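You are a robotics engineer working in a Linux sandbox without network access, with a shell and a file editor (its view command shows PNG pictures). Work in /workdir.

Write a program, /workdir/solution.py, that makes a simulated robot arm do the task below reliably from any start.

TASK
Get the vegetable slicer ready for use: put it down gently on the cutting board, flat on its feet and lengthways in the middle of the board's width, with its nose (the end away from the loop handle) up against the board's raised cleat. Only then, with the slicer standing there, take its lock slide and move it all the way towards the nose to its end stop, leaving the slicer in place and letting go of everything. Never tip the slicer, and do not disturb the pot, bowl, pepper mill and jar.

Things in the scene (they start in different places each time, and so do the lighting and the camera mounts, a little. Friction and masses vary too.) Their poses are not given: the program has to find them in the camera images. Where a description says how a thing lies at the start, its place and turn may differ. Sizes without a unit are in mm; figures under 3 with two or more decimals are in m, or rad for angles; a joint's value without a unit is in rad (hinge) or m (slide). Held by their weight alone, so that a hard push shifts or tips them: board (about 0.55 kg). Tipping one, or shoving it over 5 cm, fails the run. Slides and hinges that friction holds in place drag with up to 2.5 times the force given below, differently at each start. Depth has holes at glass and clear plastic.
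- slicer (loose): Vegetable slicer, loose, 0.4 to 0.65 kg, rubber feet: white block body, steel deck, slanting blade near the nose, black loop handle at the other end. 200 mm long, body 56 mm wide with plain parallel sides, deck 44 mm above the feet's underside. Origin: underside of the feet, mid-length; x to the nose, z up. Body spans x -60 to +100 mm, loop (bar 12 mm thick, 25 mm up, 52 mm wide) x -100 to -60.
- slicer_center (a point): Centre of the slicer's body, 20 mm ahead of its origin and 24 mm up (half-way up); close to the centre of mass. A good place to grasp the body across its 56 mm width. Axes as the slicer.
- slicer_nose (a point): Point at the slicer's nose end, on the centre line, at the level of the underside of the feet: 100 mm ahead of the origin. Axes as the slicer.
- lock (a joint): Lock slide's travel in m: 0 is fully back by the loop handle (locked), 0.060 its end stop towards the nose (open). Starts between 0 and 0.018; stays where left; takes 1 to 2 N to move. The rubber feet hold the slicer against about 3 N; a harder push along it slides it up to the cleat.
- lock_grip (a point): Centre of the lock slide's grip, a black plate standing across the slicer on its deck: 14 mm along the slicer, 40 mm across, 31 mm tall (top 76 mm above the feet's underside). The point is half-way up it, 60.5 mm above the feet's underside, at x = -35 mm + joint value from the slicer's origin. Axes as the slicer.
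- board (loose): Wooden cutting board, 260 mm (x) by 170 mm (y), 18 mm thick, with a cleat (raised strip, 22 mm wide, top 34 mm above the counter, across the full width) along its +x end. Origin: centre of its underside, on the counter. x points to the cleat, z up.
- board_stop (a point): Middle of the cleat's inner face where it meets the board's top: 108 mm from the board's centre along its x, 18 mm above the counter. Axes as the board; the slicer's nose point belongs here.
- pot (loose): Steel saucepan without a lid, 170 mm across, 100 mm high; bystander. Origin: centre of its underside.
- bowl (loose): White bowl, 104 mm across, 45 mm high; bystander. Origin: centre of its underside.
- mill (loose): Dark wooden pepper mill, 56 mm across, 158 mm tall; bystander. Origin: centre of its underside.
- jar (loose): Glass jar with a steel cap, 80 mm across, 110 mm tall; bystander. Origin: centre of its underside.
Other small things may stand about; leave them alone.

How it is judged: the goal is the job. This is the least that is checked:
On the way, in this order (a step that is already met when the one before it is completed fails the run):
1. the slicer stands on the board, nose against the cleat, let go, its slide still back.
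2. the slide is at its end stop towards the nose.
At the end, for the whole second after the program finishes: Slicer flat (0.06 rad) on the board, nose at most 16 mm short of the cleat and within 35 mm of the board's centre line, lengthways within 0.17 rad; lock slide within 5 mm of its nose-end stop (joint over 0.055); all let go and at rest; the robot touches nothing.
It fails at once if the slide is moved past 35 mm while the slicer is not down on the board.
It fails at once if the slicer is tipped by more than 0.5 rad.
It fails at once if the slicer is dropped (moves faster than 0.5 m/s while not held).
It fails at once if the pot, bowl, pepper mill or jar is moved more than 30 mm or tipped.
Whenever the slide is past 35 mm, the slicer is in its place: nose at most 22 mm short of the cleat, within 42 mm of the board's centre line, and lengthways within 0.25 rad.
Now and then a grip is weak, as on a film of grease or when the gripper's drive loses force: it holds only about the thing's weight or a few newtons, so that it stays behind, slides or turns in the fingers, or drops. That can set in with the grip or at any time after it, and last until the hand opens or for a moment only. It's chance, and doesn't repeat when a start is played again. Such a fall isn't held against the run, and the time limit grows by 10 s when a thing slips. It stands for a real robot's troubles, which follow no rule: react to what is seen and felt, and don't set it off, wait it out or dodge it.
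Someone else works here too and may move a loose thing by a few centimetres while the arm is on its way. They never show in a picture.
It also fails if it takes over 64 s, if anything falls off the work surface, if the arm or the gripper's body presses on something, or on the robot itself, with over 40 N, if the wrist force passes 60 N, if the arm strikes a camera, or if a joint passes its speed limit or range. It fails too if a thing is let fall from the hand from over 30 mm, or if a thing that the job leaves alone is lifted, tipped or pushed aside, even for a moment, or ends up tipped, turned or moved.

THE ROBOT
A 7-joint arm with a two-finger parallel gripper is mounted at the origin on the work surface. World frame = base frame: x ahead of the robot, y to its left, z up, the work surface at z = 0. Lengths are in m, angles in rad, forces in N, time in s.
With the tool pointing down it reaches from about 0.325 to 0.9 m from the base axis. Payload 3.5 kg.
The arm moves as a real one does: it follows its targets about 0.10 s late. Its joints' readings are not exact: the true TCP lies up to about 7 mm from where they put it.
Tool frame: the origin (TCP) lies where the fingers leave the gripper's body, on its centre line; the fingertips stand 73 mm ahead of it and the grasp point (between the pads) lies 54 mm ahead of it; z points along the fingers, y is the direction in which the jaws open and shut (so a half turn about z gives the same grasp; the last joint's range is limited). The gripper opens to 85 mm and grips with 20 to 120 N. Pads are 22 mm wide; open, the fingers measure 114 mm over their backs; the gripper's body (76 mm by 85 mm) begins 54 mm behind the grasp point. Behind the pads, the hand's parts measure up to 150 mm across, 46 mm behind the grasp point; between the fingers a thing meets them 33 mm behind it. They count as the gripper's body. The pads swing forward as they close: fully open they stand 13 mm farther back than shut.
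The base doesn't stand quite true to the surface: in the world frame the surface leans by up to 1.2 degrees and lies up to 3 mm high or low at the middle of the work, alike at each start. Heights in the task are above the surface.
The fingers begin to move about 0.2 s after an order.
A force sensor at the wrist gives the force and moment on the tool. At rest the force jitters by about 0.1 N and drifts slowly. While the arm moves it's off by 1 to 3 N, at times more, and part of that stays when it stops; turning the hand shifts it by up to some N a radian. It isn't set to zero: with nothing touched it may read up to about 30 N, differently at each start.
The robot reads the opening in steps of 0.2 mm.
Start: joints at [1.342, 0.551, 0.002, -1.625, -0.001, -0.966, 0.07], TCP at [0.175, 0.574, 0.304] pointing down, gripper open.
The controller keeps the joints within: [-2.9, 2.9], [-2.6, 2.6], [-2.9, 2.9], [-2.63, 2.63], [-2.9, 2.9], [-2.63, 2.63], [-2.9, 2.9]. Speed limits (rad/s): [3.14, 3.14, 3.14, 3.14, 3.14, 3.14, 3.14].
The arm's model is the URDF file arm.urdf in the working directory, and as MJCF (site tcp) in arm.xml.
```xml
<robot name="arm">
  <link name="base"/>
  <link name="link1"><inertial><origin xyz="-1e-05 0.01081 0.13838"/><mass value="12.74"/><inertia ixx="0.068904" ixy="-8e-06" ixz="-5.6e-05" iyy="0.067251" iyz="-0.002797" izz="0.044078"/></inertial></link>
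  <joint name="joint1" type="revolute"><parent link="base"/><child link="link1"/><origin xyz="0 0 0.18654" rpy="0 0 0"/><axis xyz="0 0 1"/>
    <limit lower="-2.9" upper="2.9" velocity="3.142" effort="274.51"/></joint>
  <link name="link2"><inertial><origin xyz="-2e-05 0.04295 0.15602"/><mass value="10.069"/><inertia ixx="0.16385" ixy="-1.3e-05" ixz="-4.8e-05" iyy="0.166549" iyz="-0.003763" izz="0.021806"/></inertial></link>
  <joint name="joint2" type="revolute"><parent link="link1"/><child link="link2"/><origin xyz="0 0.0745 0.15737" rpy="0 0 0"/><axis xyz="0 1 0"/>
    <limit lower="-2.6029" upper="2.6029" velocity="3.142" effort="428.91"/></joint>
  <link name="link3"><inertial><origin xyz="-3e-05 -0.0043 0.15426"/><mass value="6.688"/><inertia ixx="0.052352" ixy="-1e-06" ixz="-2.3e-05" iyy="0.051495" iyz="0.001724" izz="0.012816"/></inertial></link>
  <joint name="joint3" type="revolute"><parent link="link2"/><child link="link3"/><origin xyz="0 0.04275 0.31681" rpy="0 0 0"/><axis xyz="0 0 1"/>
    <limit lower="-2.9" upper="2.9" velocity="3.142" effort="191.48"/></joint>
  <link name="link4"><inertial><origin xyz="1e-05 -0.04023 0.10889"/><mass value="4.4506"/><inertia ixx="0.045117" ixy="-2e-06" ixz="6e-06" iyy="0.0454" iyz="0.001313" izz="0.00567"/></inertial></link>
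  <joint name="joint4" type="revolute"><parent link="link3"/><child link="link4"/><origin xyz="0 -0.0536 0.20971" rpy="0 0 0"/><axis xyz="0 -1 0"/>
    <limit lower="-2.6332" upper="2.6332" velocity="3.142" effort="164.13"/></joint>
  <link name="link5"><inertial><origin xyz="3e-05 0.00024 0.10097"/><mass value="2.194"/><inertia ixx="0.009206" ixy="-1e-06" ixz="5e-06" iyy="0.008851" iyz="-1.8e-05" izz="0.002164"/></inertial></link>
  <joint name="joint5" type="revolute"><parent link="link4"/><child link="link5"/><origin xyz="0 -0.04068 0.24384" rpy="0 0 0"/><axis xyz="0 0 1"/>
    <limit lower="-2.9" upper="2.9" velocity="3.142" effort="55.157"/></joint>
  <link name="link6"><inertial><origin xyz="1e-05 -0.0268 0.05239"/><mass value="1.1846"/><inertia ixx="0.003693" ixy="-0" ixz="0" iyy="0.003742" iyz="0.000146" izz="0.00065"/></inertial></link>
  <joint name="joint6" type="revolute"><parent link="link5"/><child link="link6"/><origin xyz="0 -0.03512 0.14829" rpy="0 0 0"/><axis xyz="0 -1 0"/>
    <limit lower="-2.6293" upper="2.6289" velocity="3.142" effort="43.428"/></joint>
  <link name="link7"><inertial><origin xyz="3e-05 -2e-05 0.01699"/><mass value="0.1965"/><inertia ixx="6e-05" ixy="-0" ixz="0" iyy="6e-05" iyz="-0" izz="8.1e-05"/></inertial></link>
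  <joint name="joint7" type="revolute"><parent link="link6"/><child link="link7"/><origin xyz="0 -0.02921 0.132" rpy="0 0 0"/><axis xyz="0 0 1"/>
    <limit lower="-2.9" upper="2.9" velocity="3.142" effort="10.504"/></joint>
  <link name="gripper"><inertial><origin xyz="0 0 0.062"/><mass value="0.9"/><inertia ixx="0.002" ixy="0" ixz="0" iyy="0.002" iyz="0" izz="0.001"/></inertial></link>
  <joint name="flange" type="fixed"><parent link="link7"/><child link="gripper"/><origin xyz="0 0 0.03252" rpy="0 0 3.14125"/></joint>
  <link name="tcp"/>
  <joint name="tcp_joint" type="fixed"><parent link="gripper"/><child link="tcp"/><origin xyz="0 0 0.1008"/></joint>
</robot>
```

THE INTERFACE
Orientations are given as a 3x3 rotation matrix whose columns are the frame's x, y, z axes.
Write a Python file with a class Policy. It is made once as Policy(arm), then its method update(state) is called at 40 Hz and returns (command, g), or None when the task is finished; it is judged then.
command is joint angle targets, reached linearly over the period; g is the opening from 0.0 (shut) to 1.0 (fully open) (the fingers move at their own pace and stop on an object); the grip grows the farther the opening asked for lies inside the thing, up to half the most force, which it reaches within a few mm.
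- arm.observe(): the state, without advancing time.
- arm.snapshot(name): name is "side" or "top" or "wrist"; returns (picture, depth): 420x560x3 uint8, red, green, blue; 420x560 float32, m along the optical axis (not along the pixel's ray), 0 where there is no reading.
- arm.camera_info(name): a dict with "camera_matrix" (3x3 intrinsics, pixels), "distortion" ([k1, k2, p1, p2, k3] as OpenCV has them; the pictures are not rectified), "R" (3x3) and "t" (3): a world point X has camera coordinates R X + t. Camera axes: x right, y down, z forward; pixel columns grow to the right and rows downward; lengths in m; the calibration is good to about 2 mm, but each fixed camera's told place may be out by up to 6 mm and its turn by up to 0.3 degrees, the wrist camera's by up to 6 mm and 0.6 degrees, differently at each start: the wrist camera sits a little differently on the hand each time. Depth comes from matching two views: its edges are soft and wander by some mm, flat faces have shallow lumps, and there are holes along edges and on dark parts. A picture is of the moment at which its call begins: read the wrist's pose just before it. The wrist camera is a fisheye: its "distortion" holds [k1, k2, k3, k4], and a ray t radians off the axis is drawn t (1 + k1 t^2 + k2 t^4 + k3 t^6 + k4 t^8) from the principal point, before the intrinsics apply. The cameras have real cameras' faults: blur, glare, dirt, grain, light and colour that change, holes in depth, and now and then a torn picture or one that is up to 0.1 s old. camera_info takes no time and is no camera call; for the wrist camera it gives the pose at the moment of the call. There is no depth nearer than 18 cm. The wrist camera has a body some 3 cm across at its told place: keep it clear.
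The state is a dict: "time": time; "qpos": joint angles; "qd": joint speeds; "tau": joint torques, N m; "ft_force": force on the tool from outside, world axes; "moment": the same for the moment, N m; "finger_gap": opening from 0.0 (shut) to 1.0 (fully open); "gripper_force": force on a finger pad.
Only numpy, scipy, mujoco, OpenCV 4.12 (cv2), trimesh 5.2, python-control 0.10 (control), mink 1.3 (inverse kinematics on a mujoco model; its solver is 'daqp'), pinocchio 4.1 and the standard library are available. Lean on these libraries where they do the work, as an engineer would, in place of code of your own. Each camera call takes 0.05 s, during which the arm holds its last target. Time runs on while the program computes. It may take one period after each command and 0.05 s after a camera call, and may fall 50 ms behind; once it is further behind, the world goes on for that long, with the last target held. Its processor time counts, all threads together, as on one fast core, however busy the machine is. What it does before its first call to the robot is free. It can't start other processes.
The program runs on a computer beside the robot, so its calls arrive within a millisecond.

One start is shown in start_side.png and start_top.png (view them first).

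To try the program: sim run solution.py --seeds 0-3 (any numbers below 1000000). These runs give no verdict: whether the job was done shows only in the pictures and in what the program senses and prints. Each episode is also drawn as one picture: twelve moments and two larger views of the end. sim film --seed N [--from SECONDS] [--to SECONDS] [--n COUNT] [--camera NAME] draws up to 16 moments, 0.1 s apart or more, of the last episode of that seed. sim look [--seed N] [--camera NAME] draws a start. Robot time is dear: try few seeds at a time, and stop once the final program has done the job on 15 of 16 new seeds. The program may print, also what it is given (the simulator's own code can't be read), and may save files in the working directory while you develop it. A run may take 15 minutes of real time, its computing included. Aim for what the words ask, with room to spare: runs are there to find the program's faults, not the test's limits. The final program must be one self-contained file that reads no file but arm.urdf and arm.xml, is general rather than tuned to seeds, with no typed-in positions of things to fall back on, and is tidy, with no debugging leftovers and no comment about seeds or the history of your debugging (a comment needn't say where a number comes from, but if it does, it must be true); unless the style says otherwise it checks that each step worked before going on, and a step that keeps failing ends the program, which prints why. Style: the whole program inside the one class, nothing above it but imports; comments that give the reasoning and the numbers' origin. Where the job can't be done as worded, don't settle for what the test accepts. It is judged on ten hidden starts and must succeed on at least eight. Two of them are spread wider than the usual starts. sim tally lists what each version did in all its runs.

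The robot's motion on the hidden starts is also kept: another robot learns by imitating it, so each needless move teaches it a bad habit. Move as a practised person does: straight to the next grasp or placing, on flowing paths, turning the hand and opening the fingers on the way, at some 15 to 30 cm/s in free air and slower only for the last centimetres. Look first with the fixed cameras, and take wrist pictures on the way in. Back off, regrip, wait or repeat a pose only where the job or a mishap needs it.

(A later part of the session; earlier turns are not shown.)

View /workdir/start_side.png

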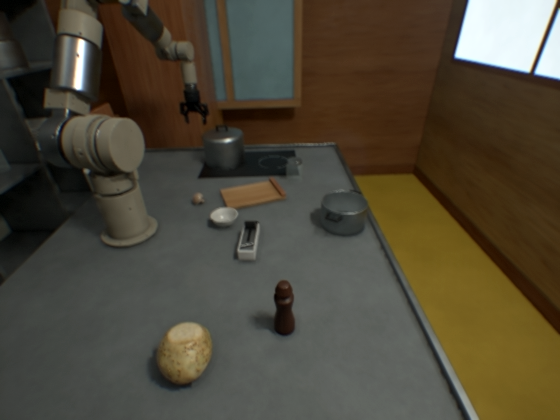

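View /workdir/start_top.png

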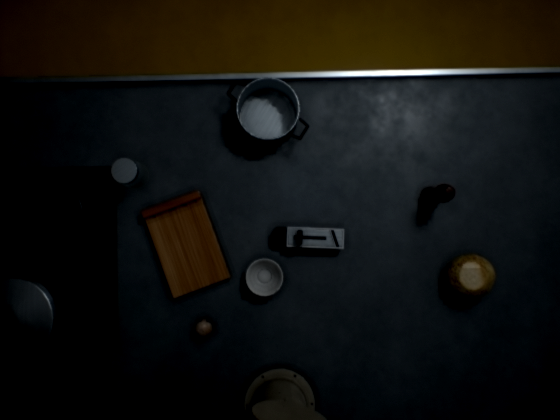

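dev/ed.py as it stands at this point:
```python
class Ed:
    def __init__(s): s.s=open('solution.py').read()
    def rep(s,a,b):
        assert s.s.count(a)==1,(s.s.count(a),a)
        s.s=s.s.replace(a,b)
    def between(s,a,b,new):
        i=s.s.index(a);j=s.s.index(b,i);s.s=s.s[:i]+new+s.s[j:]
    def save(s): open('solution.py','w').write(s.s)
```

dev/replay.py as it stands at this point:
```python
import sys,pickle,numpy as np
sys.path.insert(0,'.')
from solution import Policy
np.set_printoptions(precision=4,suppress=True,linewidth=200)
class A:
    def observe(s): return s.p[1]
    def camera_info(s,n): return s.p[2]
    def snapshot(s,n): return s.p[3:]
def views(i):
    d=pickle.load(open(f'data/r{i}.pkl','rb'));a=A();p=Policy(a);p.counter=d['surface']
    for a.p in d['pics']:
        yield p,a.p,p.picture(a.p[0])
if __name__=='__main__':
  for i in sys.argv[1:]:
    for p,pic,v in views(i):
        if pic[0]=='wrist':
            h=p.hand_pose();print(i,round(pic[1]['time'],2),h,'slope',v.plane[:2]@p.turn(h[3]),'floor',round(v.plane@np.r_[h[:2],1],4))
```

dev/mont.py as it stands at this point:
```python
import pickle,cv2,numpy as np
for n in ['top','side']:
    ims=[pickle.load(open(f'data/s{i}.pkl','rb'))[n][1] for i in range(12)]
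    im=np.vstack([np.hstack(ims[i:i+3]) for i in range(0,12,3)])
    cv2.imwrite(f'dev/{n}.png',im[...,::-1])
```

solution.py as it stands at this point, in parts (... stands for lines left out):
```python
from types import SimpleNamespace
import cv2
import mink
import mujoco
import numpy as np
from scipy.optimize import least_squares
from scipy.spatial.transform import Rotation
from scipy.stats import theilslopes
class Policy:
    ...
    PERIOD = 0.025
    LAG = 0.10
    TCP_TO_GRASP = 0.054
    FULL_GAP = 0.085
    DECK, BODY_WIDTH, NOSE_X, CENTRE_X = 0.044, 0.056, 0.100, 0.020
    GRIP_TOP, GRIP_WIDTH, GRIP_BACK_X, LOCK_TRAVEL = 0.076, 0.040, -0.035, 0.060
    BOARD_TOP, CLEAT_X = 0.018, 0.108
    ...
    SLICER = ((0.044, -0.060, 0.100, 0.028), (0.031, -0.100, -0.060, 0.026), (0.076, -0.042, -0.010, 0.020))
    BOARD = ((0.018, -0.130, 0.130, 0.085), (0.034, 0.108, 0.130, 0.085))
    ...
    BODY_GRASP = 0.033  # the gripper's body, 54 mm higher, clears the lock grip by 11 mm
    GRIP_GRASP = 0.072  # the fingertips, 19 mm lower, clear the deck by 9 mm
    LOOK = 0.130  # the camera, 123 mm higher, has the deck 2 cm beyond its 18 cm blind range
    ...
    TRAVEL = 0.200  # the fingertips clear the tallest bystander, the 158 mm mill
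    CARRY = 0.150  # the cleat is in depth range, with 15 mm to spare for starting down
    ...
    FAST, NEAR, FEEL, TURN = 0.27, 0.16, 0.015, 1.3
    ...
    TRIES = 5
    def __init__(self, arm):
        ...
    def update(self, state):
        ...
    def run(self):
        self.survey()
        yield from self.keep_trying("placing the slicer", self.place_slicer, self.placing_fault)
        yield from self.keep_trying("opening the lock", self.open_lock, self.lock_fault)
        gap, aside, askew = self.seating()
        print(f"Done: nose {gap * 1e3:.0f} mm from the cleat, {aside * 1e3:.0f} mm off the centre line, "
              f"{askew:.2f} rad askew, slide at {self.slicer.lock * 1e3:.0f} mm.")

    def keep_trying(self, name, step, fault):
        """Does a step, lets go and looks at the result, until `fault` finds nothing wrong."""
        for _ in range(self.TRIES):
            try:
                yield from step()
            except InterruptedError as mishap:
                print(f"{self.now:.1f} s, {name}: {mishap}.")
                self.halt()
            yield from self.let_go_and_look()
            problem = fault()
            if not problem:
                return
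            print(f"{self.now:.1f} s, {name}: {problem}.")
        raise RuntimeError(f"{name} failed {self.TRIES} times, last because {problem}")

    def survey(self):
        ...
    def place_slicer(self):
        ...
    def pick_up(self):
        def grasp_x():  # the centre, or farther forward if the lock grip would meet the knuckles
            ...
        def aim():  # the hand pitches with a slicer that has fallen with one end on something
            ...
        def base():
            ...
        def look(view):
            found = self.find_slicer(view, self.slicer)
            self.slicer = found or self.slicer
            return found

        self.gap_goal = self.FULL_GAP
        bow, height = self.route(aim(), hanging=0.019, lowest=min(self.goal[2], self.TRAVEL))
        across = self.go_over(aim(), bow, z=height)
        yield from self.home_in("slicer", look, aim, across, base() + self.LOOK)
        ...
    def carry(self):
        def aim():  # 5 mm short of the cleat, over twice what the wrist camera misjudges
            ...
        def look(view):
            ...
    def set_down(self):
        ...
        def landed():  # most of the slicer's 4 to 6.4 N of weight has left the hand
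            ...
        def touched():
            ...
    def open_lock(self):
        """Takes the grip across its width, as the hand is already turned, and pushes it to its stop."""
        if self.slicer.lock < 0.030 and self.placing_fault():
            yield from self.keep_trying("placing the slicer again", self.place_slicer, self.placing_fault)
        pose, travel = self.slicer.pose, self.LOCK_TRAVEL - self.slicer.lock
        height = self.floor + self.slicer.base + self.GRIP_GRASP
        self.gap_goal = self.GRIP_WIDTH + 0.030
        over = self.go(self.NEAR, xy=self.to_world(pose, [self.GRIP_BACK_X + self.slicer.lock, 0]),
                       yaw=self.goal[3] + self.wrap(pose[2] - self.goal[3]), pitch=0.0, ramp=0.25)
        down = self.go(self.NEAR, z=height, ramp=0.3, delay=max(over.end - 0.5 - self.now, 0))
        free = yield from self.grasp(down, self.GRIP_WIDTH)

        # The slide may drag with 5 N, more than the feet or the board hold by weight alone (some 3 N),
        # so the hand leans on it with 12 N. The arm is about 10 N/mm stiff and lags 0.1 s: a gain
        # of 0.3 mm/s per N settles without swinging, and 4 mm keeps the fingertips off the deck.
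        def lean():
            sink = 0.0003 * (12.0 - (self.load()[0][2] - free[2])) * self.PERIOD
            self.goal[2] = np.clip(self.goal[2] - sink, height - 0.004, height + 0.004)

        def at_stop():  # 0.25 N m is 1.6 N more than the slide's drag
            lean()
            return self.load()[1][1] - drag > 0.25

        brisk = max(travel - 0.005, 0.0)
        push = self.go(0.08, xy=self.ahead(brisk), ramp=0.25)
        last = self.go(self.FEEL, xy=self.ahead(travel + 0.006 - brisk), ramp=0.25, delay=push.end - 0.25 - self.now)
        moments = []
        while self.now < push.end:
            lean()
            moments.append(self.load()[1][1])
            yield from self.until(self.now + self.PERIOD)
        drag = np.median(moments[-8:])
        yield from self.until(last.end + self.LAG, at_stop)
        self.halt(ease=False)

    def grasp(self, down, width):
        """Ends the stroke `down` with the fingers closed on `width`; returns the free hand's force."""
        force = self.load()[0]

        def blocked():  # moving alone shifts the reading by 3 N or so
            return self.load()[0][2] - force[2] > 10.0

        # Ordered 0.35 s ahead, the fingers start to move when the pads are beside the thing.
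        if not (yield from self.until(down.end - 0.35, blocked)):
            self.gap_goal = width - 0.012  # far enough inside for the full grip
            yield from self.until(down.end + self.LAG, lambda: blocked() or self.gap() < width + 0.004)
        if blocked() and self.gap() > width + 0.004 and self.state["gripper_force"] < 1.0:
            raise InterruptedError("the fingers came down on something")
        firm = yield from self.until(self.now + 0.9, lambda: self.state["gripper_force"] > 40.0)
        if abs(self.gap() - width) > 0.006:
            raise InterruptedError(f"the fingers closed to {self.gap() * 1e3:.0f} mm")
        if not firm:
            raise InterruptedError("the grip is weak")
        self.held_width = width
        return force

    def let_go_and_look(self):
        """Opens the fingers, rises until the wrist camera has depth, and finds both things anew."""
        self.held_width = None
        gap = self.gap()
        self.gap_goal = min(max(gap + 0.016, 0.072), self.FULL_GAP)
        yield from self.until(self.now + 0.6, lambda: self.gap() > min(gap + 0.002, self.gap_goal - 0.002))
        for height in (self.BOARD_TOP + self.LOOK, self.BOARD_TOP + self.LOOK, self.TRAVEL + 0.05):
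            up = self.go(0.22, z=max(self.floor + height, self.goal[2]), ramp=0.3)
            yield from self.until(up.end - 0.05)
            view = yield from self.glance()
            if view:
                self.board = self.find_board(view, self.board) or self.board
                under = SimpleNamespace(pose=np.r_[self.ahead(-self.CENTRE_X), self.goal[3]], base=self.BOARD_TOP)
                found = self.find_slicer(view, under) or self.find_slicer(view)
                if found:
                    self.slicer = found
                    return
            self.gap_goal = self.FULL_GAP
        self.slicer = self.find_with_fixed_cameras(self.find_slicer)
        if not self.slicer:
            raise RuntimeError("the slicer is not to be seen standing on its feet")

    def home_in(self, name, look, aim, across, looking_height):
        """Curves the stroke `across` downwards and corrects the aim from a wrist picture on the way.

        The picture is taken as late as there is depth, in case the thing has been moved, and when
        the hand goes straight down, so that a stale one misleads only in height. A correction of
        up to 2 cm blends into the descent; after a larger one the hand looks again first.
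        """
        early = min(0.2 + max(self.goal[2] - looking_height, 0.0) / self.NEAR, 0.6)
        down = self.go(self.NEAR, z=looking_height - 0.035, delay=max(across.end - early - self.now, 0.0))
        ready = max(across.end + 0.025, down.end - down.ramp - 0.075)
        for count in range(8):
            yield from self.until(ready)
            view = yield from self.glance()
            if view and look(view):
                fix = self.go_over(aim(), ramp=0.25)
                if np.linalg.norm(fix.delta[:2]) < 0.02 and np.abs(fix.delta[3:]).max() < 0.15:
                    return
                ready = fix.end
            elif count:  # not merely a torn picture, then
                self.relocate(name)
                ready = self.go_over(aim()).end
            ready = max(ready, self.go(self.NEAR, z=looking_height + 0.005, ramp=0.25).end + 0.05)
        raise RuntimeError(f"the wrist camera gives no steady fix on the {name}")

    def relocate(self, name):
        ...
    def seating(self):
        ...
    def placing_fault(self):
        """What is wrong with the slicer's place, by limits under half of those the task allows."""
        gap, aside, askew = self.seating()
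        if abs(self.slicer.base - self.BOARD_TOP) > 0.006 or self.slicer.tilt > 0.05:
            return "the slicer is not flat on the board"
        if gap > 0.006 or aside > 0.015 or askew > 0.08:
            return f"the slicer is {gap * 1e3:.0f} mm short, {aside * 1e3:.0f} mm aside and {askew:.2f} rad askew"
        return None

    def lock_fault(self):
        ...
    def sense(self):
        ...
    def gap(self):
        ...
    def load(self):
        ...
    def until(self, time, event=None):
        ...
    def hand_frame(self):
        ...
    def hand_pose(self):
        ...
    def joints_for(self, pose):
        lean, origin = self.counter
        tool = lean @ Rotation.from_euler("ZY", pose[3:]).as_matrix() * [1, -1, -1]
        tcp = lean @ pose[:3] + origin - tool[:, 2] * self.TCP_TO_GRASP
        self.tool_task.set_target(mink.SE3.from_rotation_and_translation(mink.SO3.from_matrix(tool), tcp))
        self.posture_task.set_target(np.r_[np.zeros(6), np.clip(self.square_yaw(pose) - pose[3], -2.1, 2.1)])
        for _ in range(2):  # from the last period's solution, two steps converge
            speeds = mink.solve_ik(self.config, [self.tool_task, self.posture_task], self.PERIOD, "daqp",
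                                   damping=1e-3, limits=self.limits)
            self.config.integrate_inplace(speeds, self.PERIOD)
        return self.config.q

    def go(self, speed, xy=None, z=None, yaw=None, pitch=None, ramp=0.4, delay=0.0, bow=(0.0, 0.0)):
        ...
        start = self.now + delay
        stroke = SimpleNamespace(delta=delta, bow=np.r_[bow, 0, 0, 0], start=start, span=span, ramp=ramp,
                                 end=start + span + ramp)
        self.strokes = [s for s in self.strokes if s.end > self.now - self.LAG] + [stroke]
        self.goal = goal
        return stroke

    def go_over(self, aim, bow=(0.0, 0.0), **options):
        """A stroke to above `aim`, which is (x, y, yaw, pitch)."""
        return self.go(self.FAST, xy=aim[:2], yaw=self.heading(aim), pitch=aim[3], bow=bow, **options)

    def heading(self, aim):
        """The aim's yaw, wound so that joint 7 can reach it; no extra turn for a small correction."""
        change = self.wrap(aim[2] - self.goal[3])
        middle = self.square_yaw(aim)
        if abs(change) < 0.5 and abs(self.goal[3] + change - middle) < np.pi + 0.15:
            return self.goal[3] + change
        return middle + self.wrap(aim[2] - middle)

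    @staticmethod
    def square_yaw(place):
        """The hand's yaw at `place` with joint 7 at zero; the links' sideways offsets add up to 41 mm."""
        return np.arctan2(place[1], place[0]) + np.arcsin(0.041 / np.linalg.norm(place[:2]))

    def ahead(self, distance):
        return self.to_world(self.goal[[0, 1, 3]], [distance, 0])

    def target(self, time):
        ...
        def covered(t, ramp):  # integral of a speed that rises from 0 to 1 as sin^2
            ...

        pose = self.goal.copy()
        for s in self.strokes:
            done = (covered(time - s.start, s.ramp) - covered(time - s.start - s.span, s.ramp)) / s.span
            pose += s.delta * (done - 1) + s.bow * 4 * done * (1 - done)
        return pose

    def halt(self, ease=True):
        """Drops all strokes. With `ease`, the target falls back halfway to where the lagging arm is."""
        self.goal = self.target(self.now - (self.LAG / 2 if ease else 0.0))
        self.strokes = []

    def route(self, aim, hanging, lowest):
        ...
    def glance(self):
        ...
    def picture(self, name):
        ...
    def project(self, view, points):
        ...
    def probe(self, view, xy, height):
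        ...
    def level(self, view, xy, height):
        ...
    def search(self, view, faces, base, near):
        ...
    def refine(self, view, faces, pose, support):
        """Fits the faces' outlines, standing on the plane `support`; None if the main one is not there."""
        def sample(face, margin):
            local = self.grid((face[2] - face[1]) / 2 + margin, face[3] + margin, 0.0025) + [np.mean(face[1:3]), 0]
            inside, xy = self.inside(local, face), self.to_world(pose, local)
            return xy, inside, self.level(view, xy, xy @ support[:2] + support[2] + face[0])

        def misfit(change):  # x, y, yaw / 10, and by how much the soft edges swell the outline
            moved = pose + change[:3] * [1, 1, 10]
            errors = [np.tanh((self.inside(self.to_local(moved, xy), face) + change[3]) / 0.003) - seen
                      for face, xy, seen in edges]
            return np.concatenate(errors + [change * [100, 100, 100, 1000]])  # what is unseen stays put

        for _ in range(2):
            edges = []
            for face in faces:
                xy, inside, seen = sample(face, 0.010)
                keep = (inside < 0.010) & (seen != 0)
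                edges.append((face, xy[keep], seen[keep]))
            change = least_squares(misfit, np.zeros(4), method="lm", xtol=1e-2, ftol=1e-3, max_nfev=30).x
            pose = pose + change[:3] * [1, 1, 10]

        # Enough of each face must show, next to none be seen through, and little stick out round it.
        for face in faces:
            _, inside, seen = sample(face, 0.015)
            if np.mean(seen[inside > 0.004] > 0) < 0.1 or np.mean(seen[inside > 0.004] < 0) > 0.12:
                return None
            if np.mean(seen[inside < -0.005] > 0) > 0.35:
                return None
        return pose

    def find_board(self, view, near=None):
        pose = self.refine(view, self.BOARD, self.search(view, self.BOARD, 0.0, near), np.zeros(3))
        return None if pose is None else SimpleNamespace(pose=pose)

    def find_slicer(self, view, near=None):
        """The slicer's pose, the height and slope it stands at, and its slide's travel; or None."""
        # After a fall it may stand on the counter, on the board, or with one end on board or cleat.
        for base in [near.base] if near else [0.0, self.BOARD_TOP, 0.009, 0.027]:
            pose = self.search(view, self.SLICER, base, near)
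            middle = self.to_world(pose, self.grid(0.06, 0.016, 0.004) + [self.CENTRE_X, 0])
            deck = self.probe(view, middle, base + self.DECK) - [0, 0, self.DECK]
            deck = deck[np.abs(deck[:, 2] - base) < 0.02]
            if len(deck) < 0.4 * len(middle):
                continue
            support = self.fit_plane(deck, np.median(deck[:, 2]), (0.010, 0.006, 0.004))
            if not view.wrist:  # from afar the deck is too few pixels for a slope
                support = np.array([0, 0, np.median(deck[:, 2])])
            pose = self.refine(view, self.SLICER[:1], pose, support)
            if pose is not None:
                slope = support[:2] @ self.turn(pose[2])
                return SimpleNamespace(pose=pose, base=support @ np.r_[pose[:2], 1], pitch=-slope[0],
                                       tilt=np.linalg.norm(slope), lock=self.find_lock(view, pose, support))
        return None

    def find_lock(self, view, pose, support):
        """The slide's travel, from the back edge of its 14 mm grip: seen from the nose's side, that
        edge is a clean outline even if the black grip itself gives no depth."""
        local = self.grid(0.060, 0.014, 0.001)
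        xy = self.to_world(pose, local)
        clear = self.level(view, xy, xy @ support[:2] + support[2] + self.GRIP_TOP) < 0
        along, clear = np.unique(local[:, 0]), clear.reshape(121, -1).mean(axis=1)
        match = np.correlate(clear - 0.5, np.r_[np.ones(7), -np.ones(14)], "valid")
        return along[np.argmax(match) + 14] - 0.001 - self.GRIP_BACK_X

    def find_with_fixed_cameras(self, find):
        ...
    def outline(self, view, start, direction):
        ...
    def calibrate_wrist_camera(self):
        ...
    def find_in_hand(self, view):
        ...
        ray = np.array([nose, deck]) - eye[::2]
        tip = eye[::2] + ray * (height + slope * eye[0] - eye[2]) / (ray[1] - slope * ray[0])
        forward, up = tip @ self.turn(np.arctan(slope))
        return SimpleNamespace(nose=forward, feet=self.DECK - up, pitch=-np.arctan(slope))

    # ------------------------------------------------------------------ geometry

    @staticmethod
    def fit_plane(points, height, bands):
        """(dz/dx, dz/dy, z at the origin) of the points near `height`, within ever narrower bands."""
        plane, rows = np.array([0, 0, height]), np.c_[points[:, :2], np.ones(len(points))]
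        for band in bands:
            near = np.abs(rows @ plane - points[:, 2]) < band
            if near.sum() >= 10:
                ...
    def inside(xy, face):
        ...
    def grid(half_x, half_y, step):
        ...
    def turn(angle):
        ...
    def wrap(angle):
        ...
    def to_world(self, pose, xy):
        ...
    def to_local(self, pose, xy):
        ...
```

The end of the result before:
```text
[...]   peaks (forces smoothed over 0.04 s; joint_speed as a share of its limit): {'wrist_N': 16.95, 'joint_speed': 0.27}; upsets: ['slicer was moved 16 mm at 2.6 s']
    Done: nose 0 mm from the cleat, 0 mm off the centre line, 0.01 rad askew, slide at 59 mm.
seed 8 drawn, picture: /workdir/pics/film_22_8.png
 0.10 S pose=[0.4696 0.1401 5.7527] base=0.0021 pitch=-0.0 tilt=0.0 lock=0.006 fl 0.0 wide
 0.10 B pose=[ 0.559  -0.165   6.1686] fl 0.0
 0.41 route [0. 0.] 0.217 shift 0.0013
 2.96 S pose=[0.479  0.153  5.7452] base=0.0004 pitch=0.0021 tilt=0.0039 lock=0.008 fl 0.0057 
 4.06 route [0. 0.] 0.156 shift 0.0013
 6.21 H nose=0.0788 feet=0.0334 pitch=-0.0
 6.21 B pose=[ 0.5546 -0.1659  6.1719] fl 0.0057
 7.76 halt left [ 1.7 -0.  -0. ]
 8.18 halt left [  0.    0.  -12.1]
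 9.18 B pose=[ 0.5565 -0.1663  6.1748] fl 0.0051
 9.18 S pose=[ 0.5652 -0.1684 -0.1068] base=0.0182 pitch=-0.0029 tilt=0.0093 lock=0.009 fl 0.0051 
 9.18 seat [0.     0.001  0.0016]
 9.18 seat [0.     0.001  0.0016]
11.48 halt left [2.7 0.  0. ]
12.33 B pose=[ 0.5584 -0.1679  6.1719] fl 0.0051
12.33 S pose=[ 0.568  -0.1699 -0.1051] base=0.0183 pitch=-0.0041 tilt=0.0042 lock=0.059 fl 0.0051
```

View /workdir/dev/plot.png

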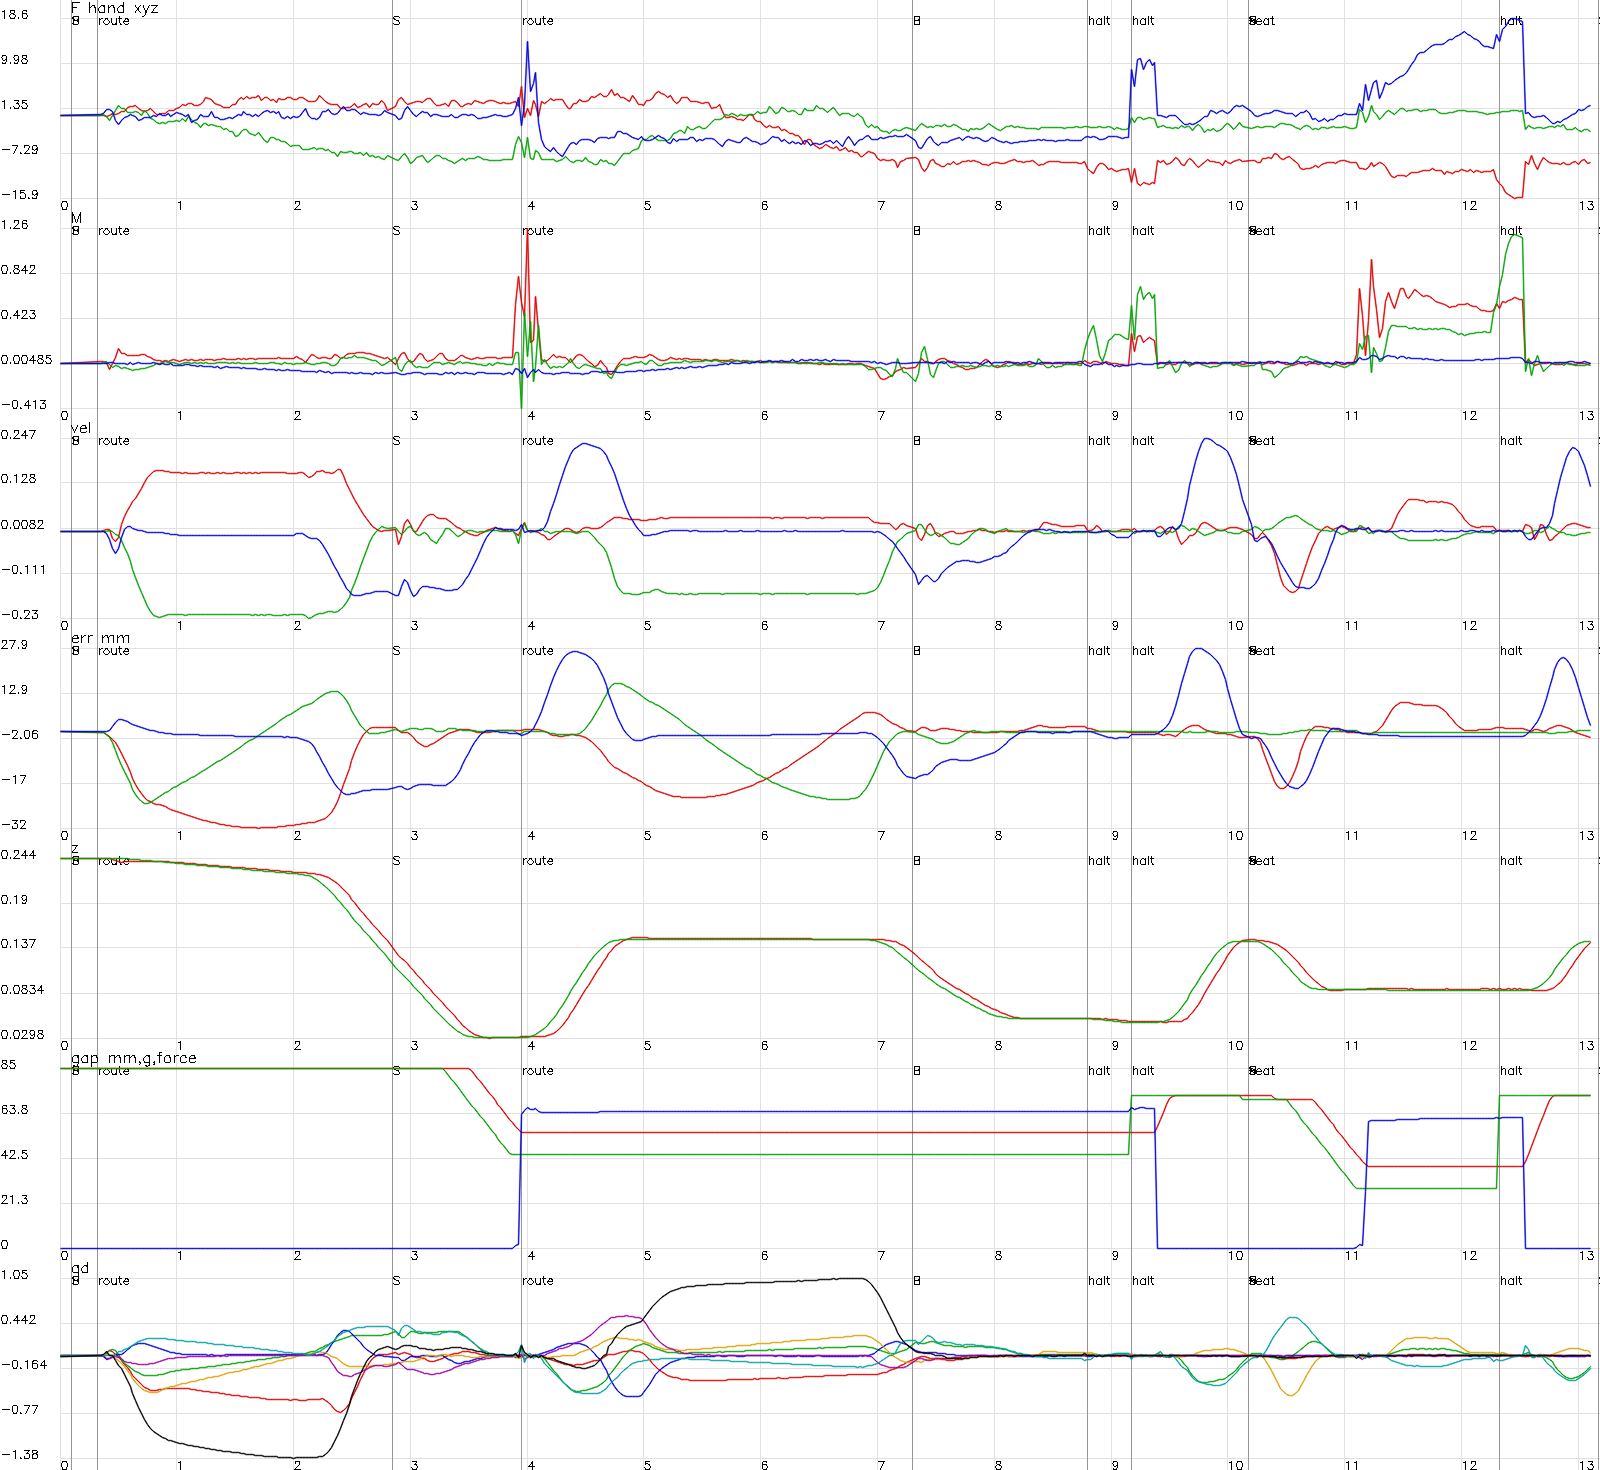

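```bash
cd /workdir; python3 dev/plot.py 3 4 10; python3 - <<'E'
import pickle,numpy as np
for i,t,p in [(2,2.0,(.434,.274)),(3,2.9,(.437,-.18)),(8,2.6,(.47,.14))]:
    L=pickle.load(open(f'data/r{i}.pkl','rb'))['log'];l=min(L,key=lambda l:abs(l['time']-t));h=l['here'];print(i,np.linalg.norm(h[:2]-p).round(3),h[2].round(3))
E
```

View /workdir/dev/plot.png

View /workdir/pics/film_19_3.png

```text
2 0.027 0.2
3 0.216 0.228
8 0.013 0.205
```

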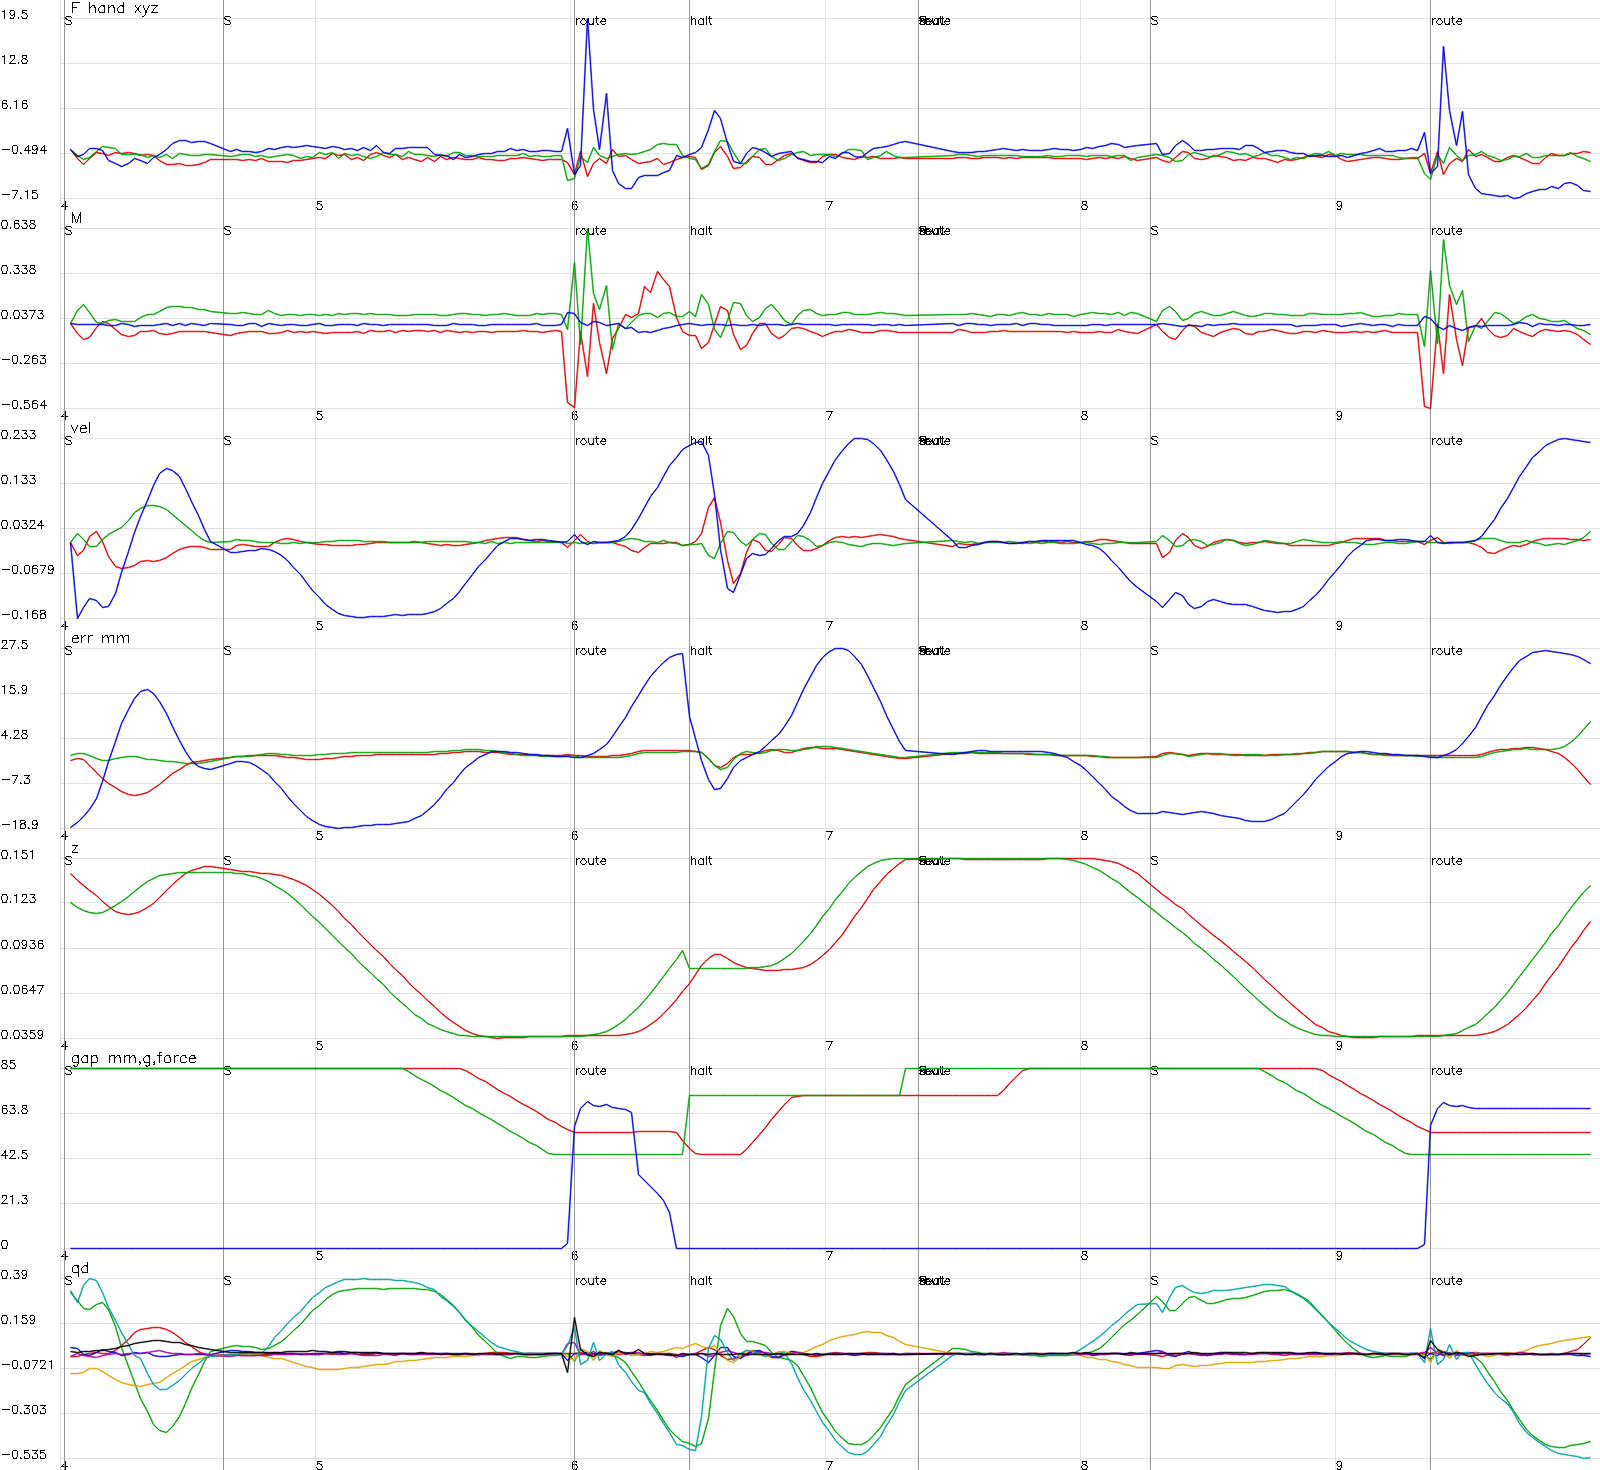

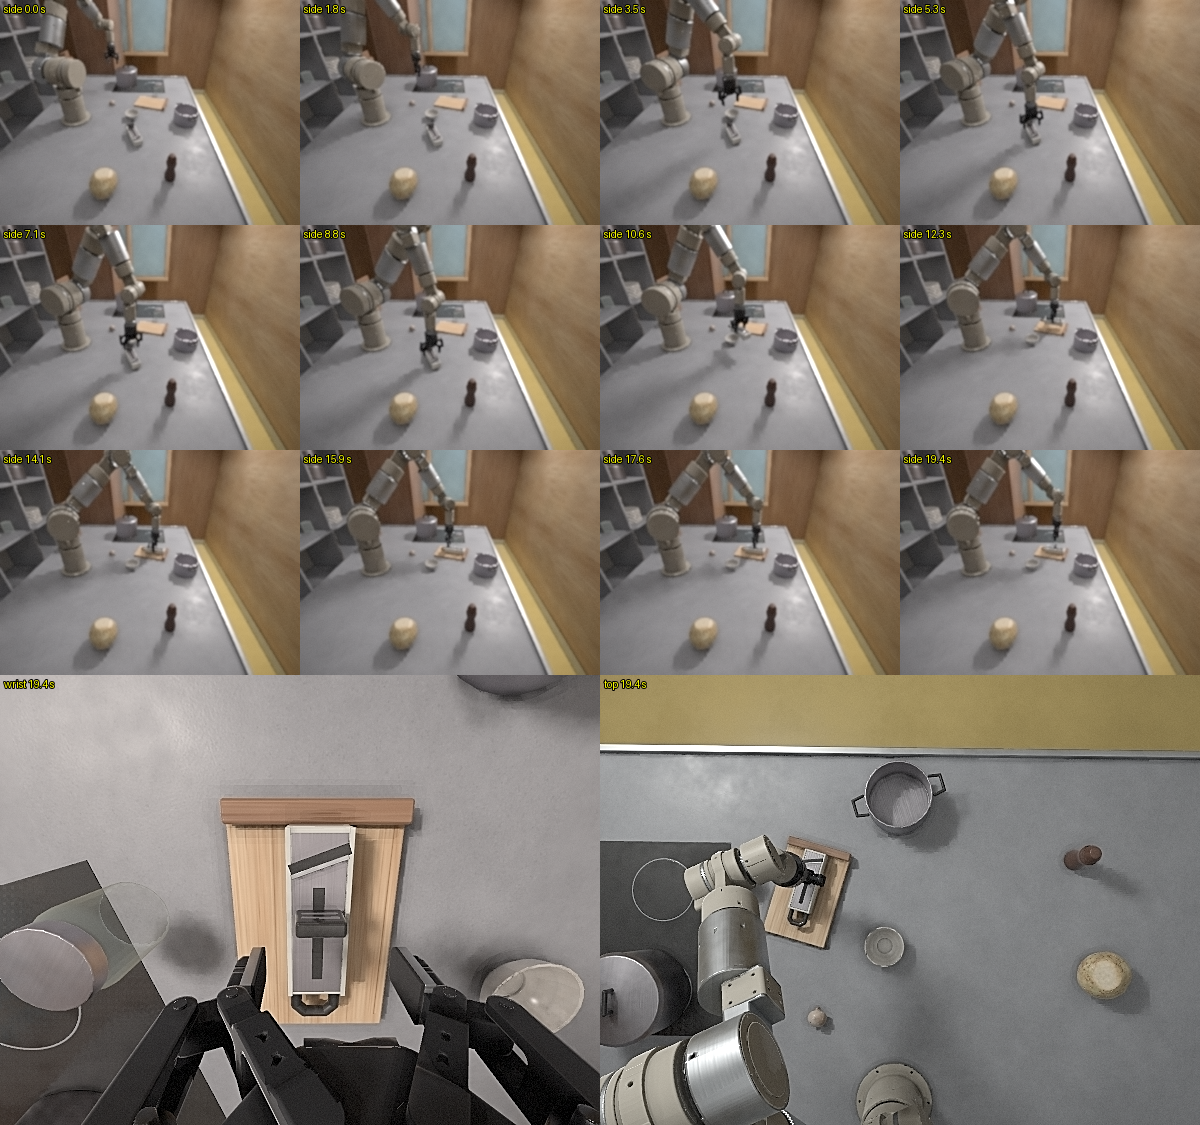

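```bash
cd /workdir; python3 - <<'E'
import sys;sys.path.insert(0,'dev')
from ed import Ed
e=Ed()
e.rep('''        gap, aside, askew = self.seating()
        print(f"Done''','''        problem = self.placing_fault()
        if problem:
            raise RuntimeError(f"the lock is open, but {problem}")
        gap, aside, askew = self.seating()
        print(f"Done''')
e.rep('''{mishap}.")
                self.halt()
''','''{mishap}.")
                self.brake()
''')
e.rep('''            self.slicer = found or self.slicer
            return found

        self.gap_goal = self.FULL_GAP
''','''            if found:
                self.slicer = found
                self.gap_goal = self.gap_order = self.room_for_fingers(view, grasp_x())
            return found

        self.gap_goal = self.FULL_GAP
''')
e.rep('''            raise InterruptedError("the fingers came down''','''            self.halt(self.LAG)
            raise InterruptedError("the fingers came down''')
e.rep('''            return self.load()[1][1] - drag > 0.25
''','''            return self.now > earliest and self.load()[1][1] - drag > 0.25
''')
e.rep('''        brisk = max(travel''','''        # Briskly to 5 mm before where the stop was seen, then feeling for it up to 6 mm beyond.
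        brisk = max(travel''')
e.rep('''        drag = np.median(moments[-8:])
''','''        drag = np.median(moments[-8:])
        earliest = last.end - last.ramp / 2 - 0.006 / self.FEEL
''')
e.rep("self.halt(ease=False)","self.halt(0.0)")
e.between("    def halt(self","    def route",'''    def halt(self, back=LAG / 2):
        """Stops dead at a contact, with the target `back` seconds nearer to where the lagging arm is."""
        self.goal, self.strokes = self.target(self.now - back), []

    def brake(self):
        """Replaces all strokes by the second half of a short one, which runs the present speed out."""
        ramp, pose = 0.2, self.target(self.now)
        delta = (pose - self.target(self.now - self.PERIOD)) / self.PERIOD * ramp
        self.goal = pose + delta / 2
        self.strokes = [SimpleNamespace(delta=delta, bow=np.zeros(5), start=self.now - ramp, span=ramp, ramp=ramp,
                                        end=self.now + ramp)]

''')
e.rep("found = self.find_slicer(view, under) or self.find_slicer(view)","found = self.find_slicer(view, under) or self.find_slicer(view, self.slicer) or self.find_slicer(view)")
e.between("        the hand goes straight down, so","        early = min",'''        the hand goes straight down, so that a stale one misleads only in height. The stroke runs on
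        35 mm below `looking_height`, still above everything, so that the next one can take over.
        """
''')
e.between("        for count in range(8):","        raise RuntimeError(f\"the wrist",'''        for count in range(6):
            yield from self.until(ready)
            view = yield from self.glance()
            if view and look(view):
                fix = self.go_over(aim())
                yield from self.until(fix.end - 0.35)  # a large correction gets a head start
                return
            ready = self.go(self.NEAR, z=looking_height + 0.015, ramp=0.25).end + 0.05
            if count:  # not merely a torn picture, then
                self.relocate(name)
                ready = max(ready, self.go_over(aim()).end + 0.05)
''')
e.between("    def go_over(","    def heading",'''    def go_over(self, aim, bow=(0.0, 0.0), **options):
        """A stroke to above `aim`, which is (x, y, yaw, pitch). Short ones take shorter ramps."""
        ramp = np.clip(np.sqrt(np.linalg.norm(aim[:2] - self.goal[:2]) / 0.4), 0.15, 0.4)
        yaw = self.heading(aim)
        ramp = max(ramp, min(abs(yaw - self.goal[3]), 0.4))
        return self.go(self.FAST, xy=aim[:2], yaw=yaw, pitch=aim[3], bow=bow, ramp=ramp, **options)

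''')
e.rep('''        for _ in range(2):
            edges = []''','''        for _ in range(4):
            edges = []''')
e.rep('''            pose = pose + change[:3] * [1, 1, 10]

''','''            pose = pose + change[:3] * [1, 1, 10]
            if np.abs(change[:3]).max() < 0.002:  # else the samples missed part of the edges
                break

''')
e.between("        # Enough of each face","    def find_board",'''        # Some of each face must show, little be seen through, and little stick out round it.
        # Soft edges eat a larger share of the narrow cleat than of a main face.
        for face, see_through in zip(faces, (0.12, 0.4)):
            _, inside, seen = sample(face, 0.015)
            core, rim = seen[inside > 0.004], seen[inside < -0.005]
            if np.mean(core > 0) < 0.1 or np.mean(core < 0) > see_through or np.mean(rim > 0) > 0.35:
                return None
        return pose

''')
e.rep('''            if pose is not None:
                slope =''','''            if pose is not None:
                pose = self.right_way_round(view, pose, support)
                slope =''')
e.rep('''    def find_lock(''','''    def right_way_round(self, view, pose, support):
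        """The deck is the same either way round; turns the pose if loop and grip clearly say so."""
        def evidence(guess):
            total = 0.0
            for face in self.SLICER[1:]:
                xy = self.to_world(guess, self.face_grid(face, 0.0))
                total += np.mean(self.level(view, xy, xy @ support[:2] + support[2] + face[0]) > 0)
            return total

        turned = np.r_[self.to_world(pose, [2 * self.CENTRE_X, 0]), pose[2] + np.pi]
        return turned if evidence(turned) > evidence(pose) + 0.2 else pose

    def room_for_fingers(self, view, x):
        """How far the fingers can open at `x` along the slicer without coming down on a neighbour."""
        pose, base = self.slicer.pose, self.slicer.base
        points = self.probe(view, self.to_world(pose, self.grid(0.03, 0.09, 0.002) + [x, 0]), base)
        along, aside = np.abs(self.to_local(pose, points[points[:, 2] > base + 0.010, :2]) - [x, 0]).T
        aside = np.sort(aside[(along < 0.016) & (aside > self.BODY_WIDTH / 2 + 0.008)])
        nearest = aside[10] if len(aside) > 10 else np.inf  # fewer are stray pixels
        # A finger is 14.5 mm thick and gets 3 mm of air; the slicer needs 4 mm on each side.
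        return np.clip(2 * (nearest - 0.0175), self.BODY_WIDTH + 0.008, self.FULL_GAP)

    def find_lock(''')
e.rep("local = self.grid((face[2] - face[1]) / 2 + margin, face[3] + margin, 0.0025) + [np.mean(face[1:3]), 0]","local = self.face_grid(face, margin)")
e.rep('''    @staticmethod
    def turn(''','''    def face_grid(self, face, margin):
        _, back, front, half_width = face
        return self.grid((front - back) / 2 + margin, half_width + margin, 0.0025) + [(front + back) / 2, 0]

    @staticmethod
    def turn(''')
e.save()
E
cat > dev/t4.py <<'E'
from replay import *
from types import SimpleNamespace as N
import time
# every stored first look, from each fixed picture alone, plus a deliberately flipped guess
class B:
    def __init__(s,d,k): s.d=d;s.k=k
    def observe(s): return s.d['st']
    def camera_info(s,n): return s.d[s.k][0]
    def snapshot(s,n): return s.d[s.k][1:]
for i in range(12):
    d=pickle.load(open(f'data/s{i}.pkl','rb'));o=[]
    for k in ['top','top2','side']:
        p=Policy(B(d,k));v=p.picture('top');s=p.find_slicer(v);b=p.find_board(v)
        f=p.find_slicer(v,N(pose=np.r_[p.to_world(s.pose,[.04,0]),s.pose[2]+np.pi],base=0))
        o+=[round(p.wrap(s.pose[2]),2),f and round(p.wrap(f.pose[2]),2),b and round(p.wrap(b.pose[2]),2),'|']
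    print(i,*o)
for i in [2,3,4,5,8,11]:
    o=[]
    for p,pic,v in views(i):
        if pic[0]=='wrist' and pic[1]['time']>1 and pic[1]['gripper_force']==0:
            t=time.time();s=p.find_slicer(v);t=time.time()-t;p.slicer=s
            f=p.find_slicer(v,N(pose=np.r_[p.to_world(s.pose,[.04,0]),s.pose[2]+np.pi],base=s.base))
            o+=[round(p.wrap(s.pose[2]),2),round(p.wrap(f.pose[2]),2),round(s.base,3),round(s.lock,3),p.room_for_fingers(v,.02),round(t,2),'|']
    print(i,*o)
E
python3 dev/t4.py
```

```text
0 0.46 0.46 0.18 | 0.46 0.46 0.19 | 0.5 0.5 0.18 |
1 1.37 1.37 -0.07 | 1.36 1.36 -0.05 | 1.36 1.36 -0.07 |
2 0.68 0.68 -0.35 | 0.69 0.69 -0.35 | 0.69 0.69 -0.36 |
3 -1.15 -1.15 -0.27 | -1.16 -1.16 -0.29 | -1.14 -1.14 -0.27 |
4 -0.54 -0.54 -0.27 | -0.54 -0.54 -0.25 | -0.55 -0.55 -0.27 |
5 -1.59 -1.6 -0.37 | -1.58 -1.58 -0.36 | -1.58 -1.58 -0.37 |
6 2.2 -0.94 -0.14 | 2.21 -0.93 -0.13 | 2.25 2.25 -0.12 |
7 2.71 2.71 0.25 | 2.7 2.71 0.26 | 2.67 2.67 0.27 |
8 -0.53 -0.53 -0.11 | -0.54 -0.54 -0.11 | -0.53 -0.53 -0.11 |
9 0.36 0.36 0.34 | 0.36 0.36 0.34 | 0.33 0.33 0.35 |
10 0.27 0.27 0.27 | 0.27 0.27 0.27 | 0.3 -2.83 0.27 |
11 2.79 2.78 -0.31 | 2.8 2.8 -0.29 | 2.84 2.85 -0.3 |
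2 0.69 0.68 0.0 0.012 0.085 0.08 | 0.68 0.68 0.0 0.012 0.085 0.09 | -0.37 -0.36 0.018 0.012 0.085 0.1 | -0.36 -0.36 0.018 0.06 0.085 0.1 |
3 -1.14 -1.14 0.001 0.004 0.085 0.09 | -1.14 -1.14 0.0 0.003 0.085 0.09 | -1.15 -1.14 0.0 0.002 0.085 0.1 | -1.15 -1.14 0.0 0.004 0.085 0.11 | -0.27 -0.28 0.018 0.004 0.085 0.11 | -0.27 -0.27 0.018 0.06 0.085 0.09 |
4 -0.53 -0.53 0.0 0.01 0.085 0.08 | -0.26 -0.26 0.018 0.011 0.085 0.07 | -0.26 -0.26 0.018 0.06 0.085 0.08 |
5 -1.58 -1.58 -0.0 0.019 0.085 0.09 | -0.38 -0.37 0.018 0.019 0.085 0.1 | -0.38 -0.38 0.018 0.06 0.085 0.1 |
8 -0.54 -0.54 0.0 0.008 0.085 0.11 | -0.11 -0.1 0.018 0.009 0.085 0.09 | -0.11 -0.11 0.018 0.06 0.085 0.1 |
11 2.81 2.81 0.0 0.012 0.085 0.11 | -0.3 -0.3 0.018 0.011 0.085 0.09 | -0.3 -0.29 0.018 0.06 0.085 0.09 |
```

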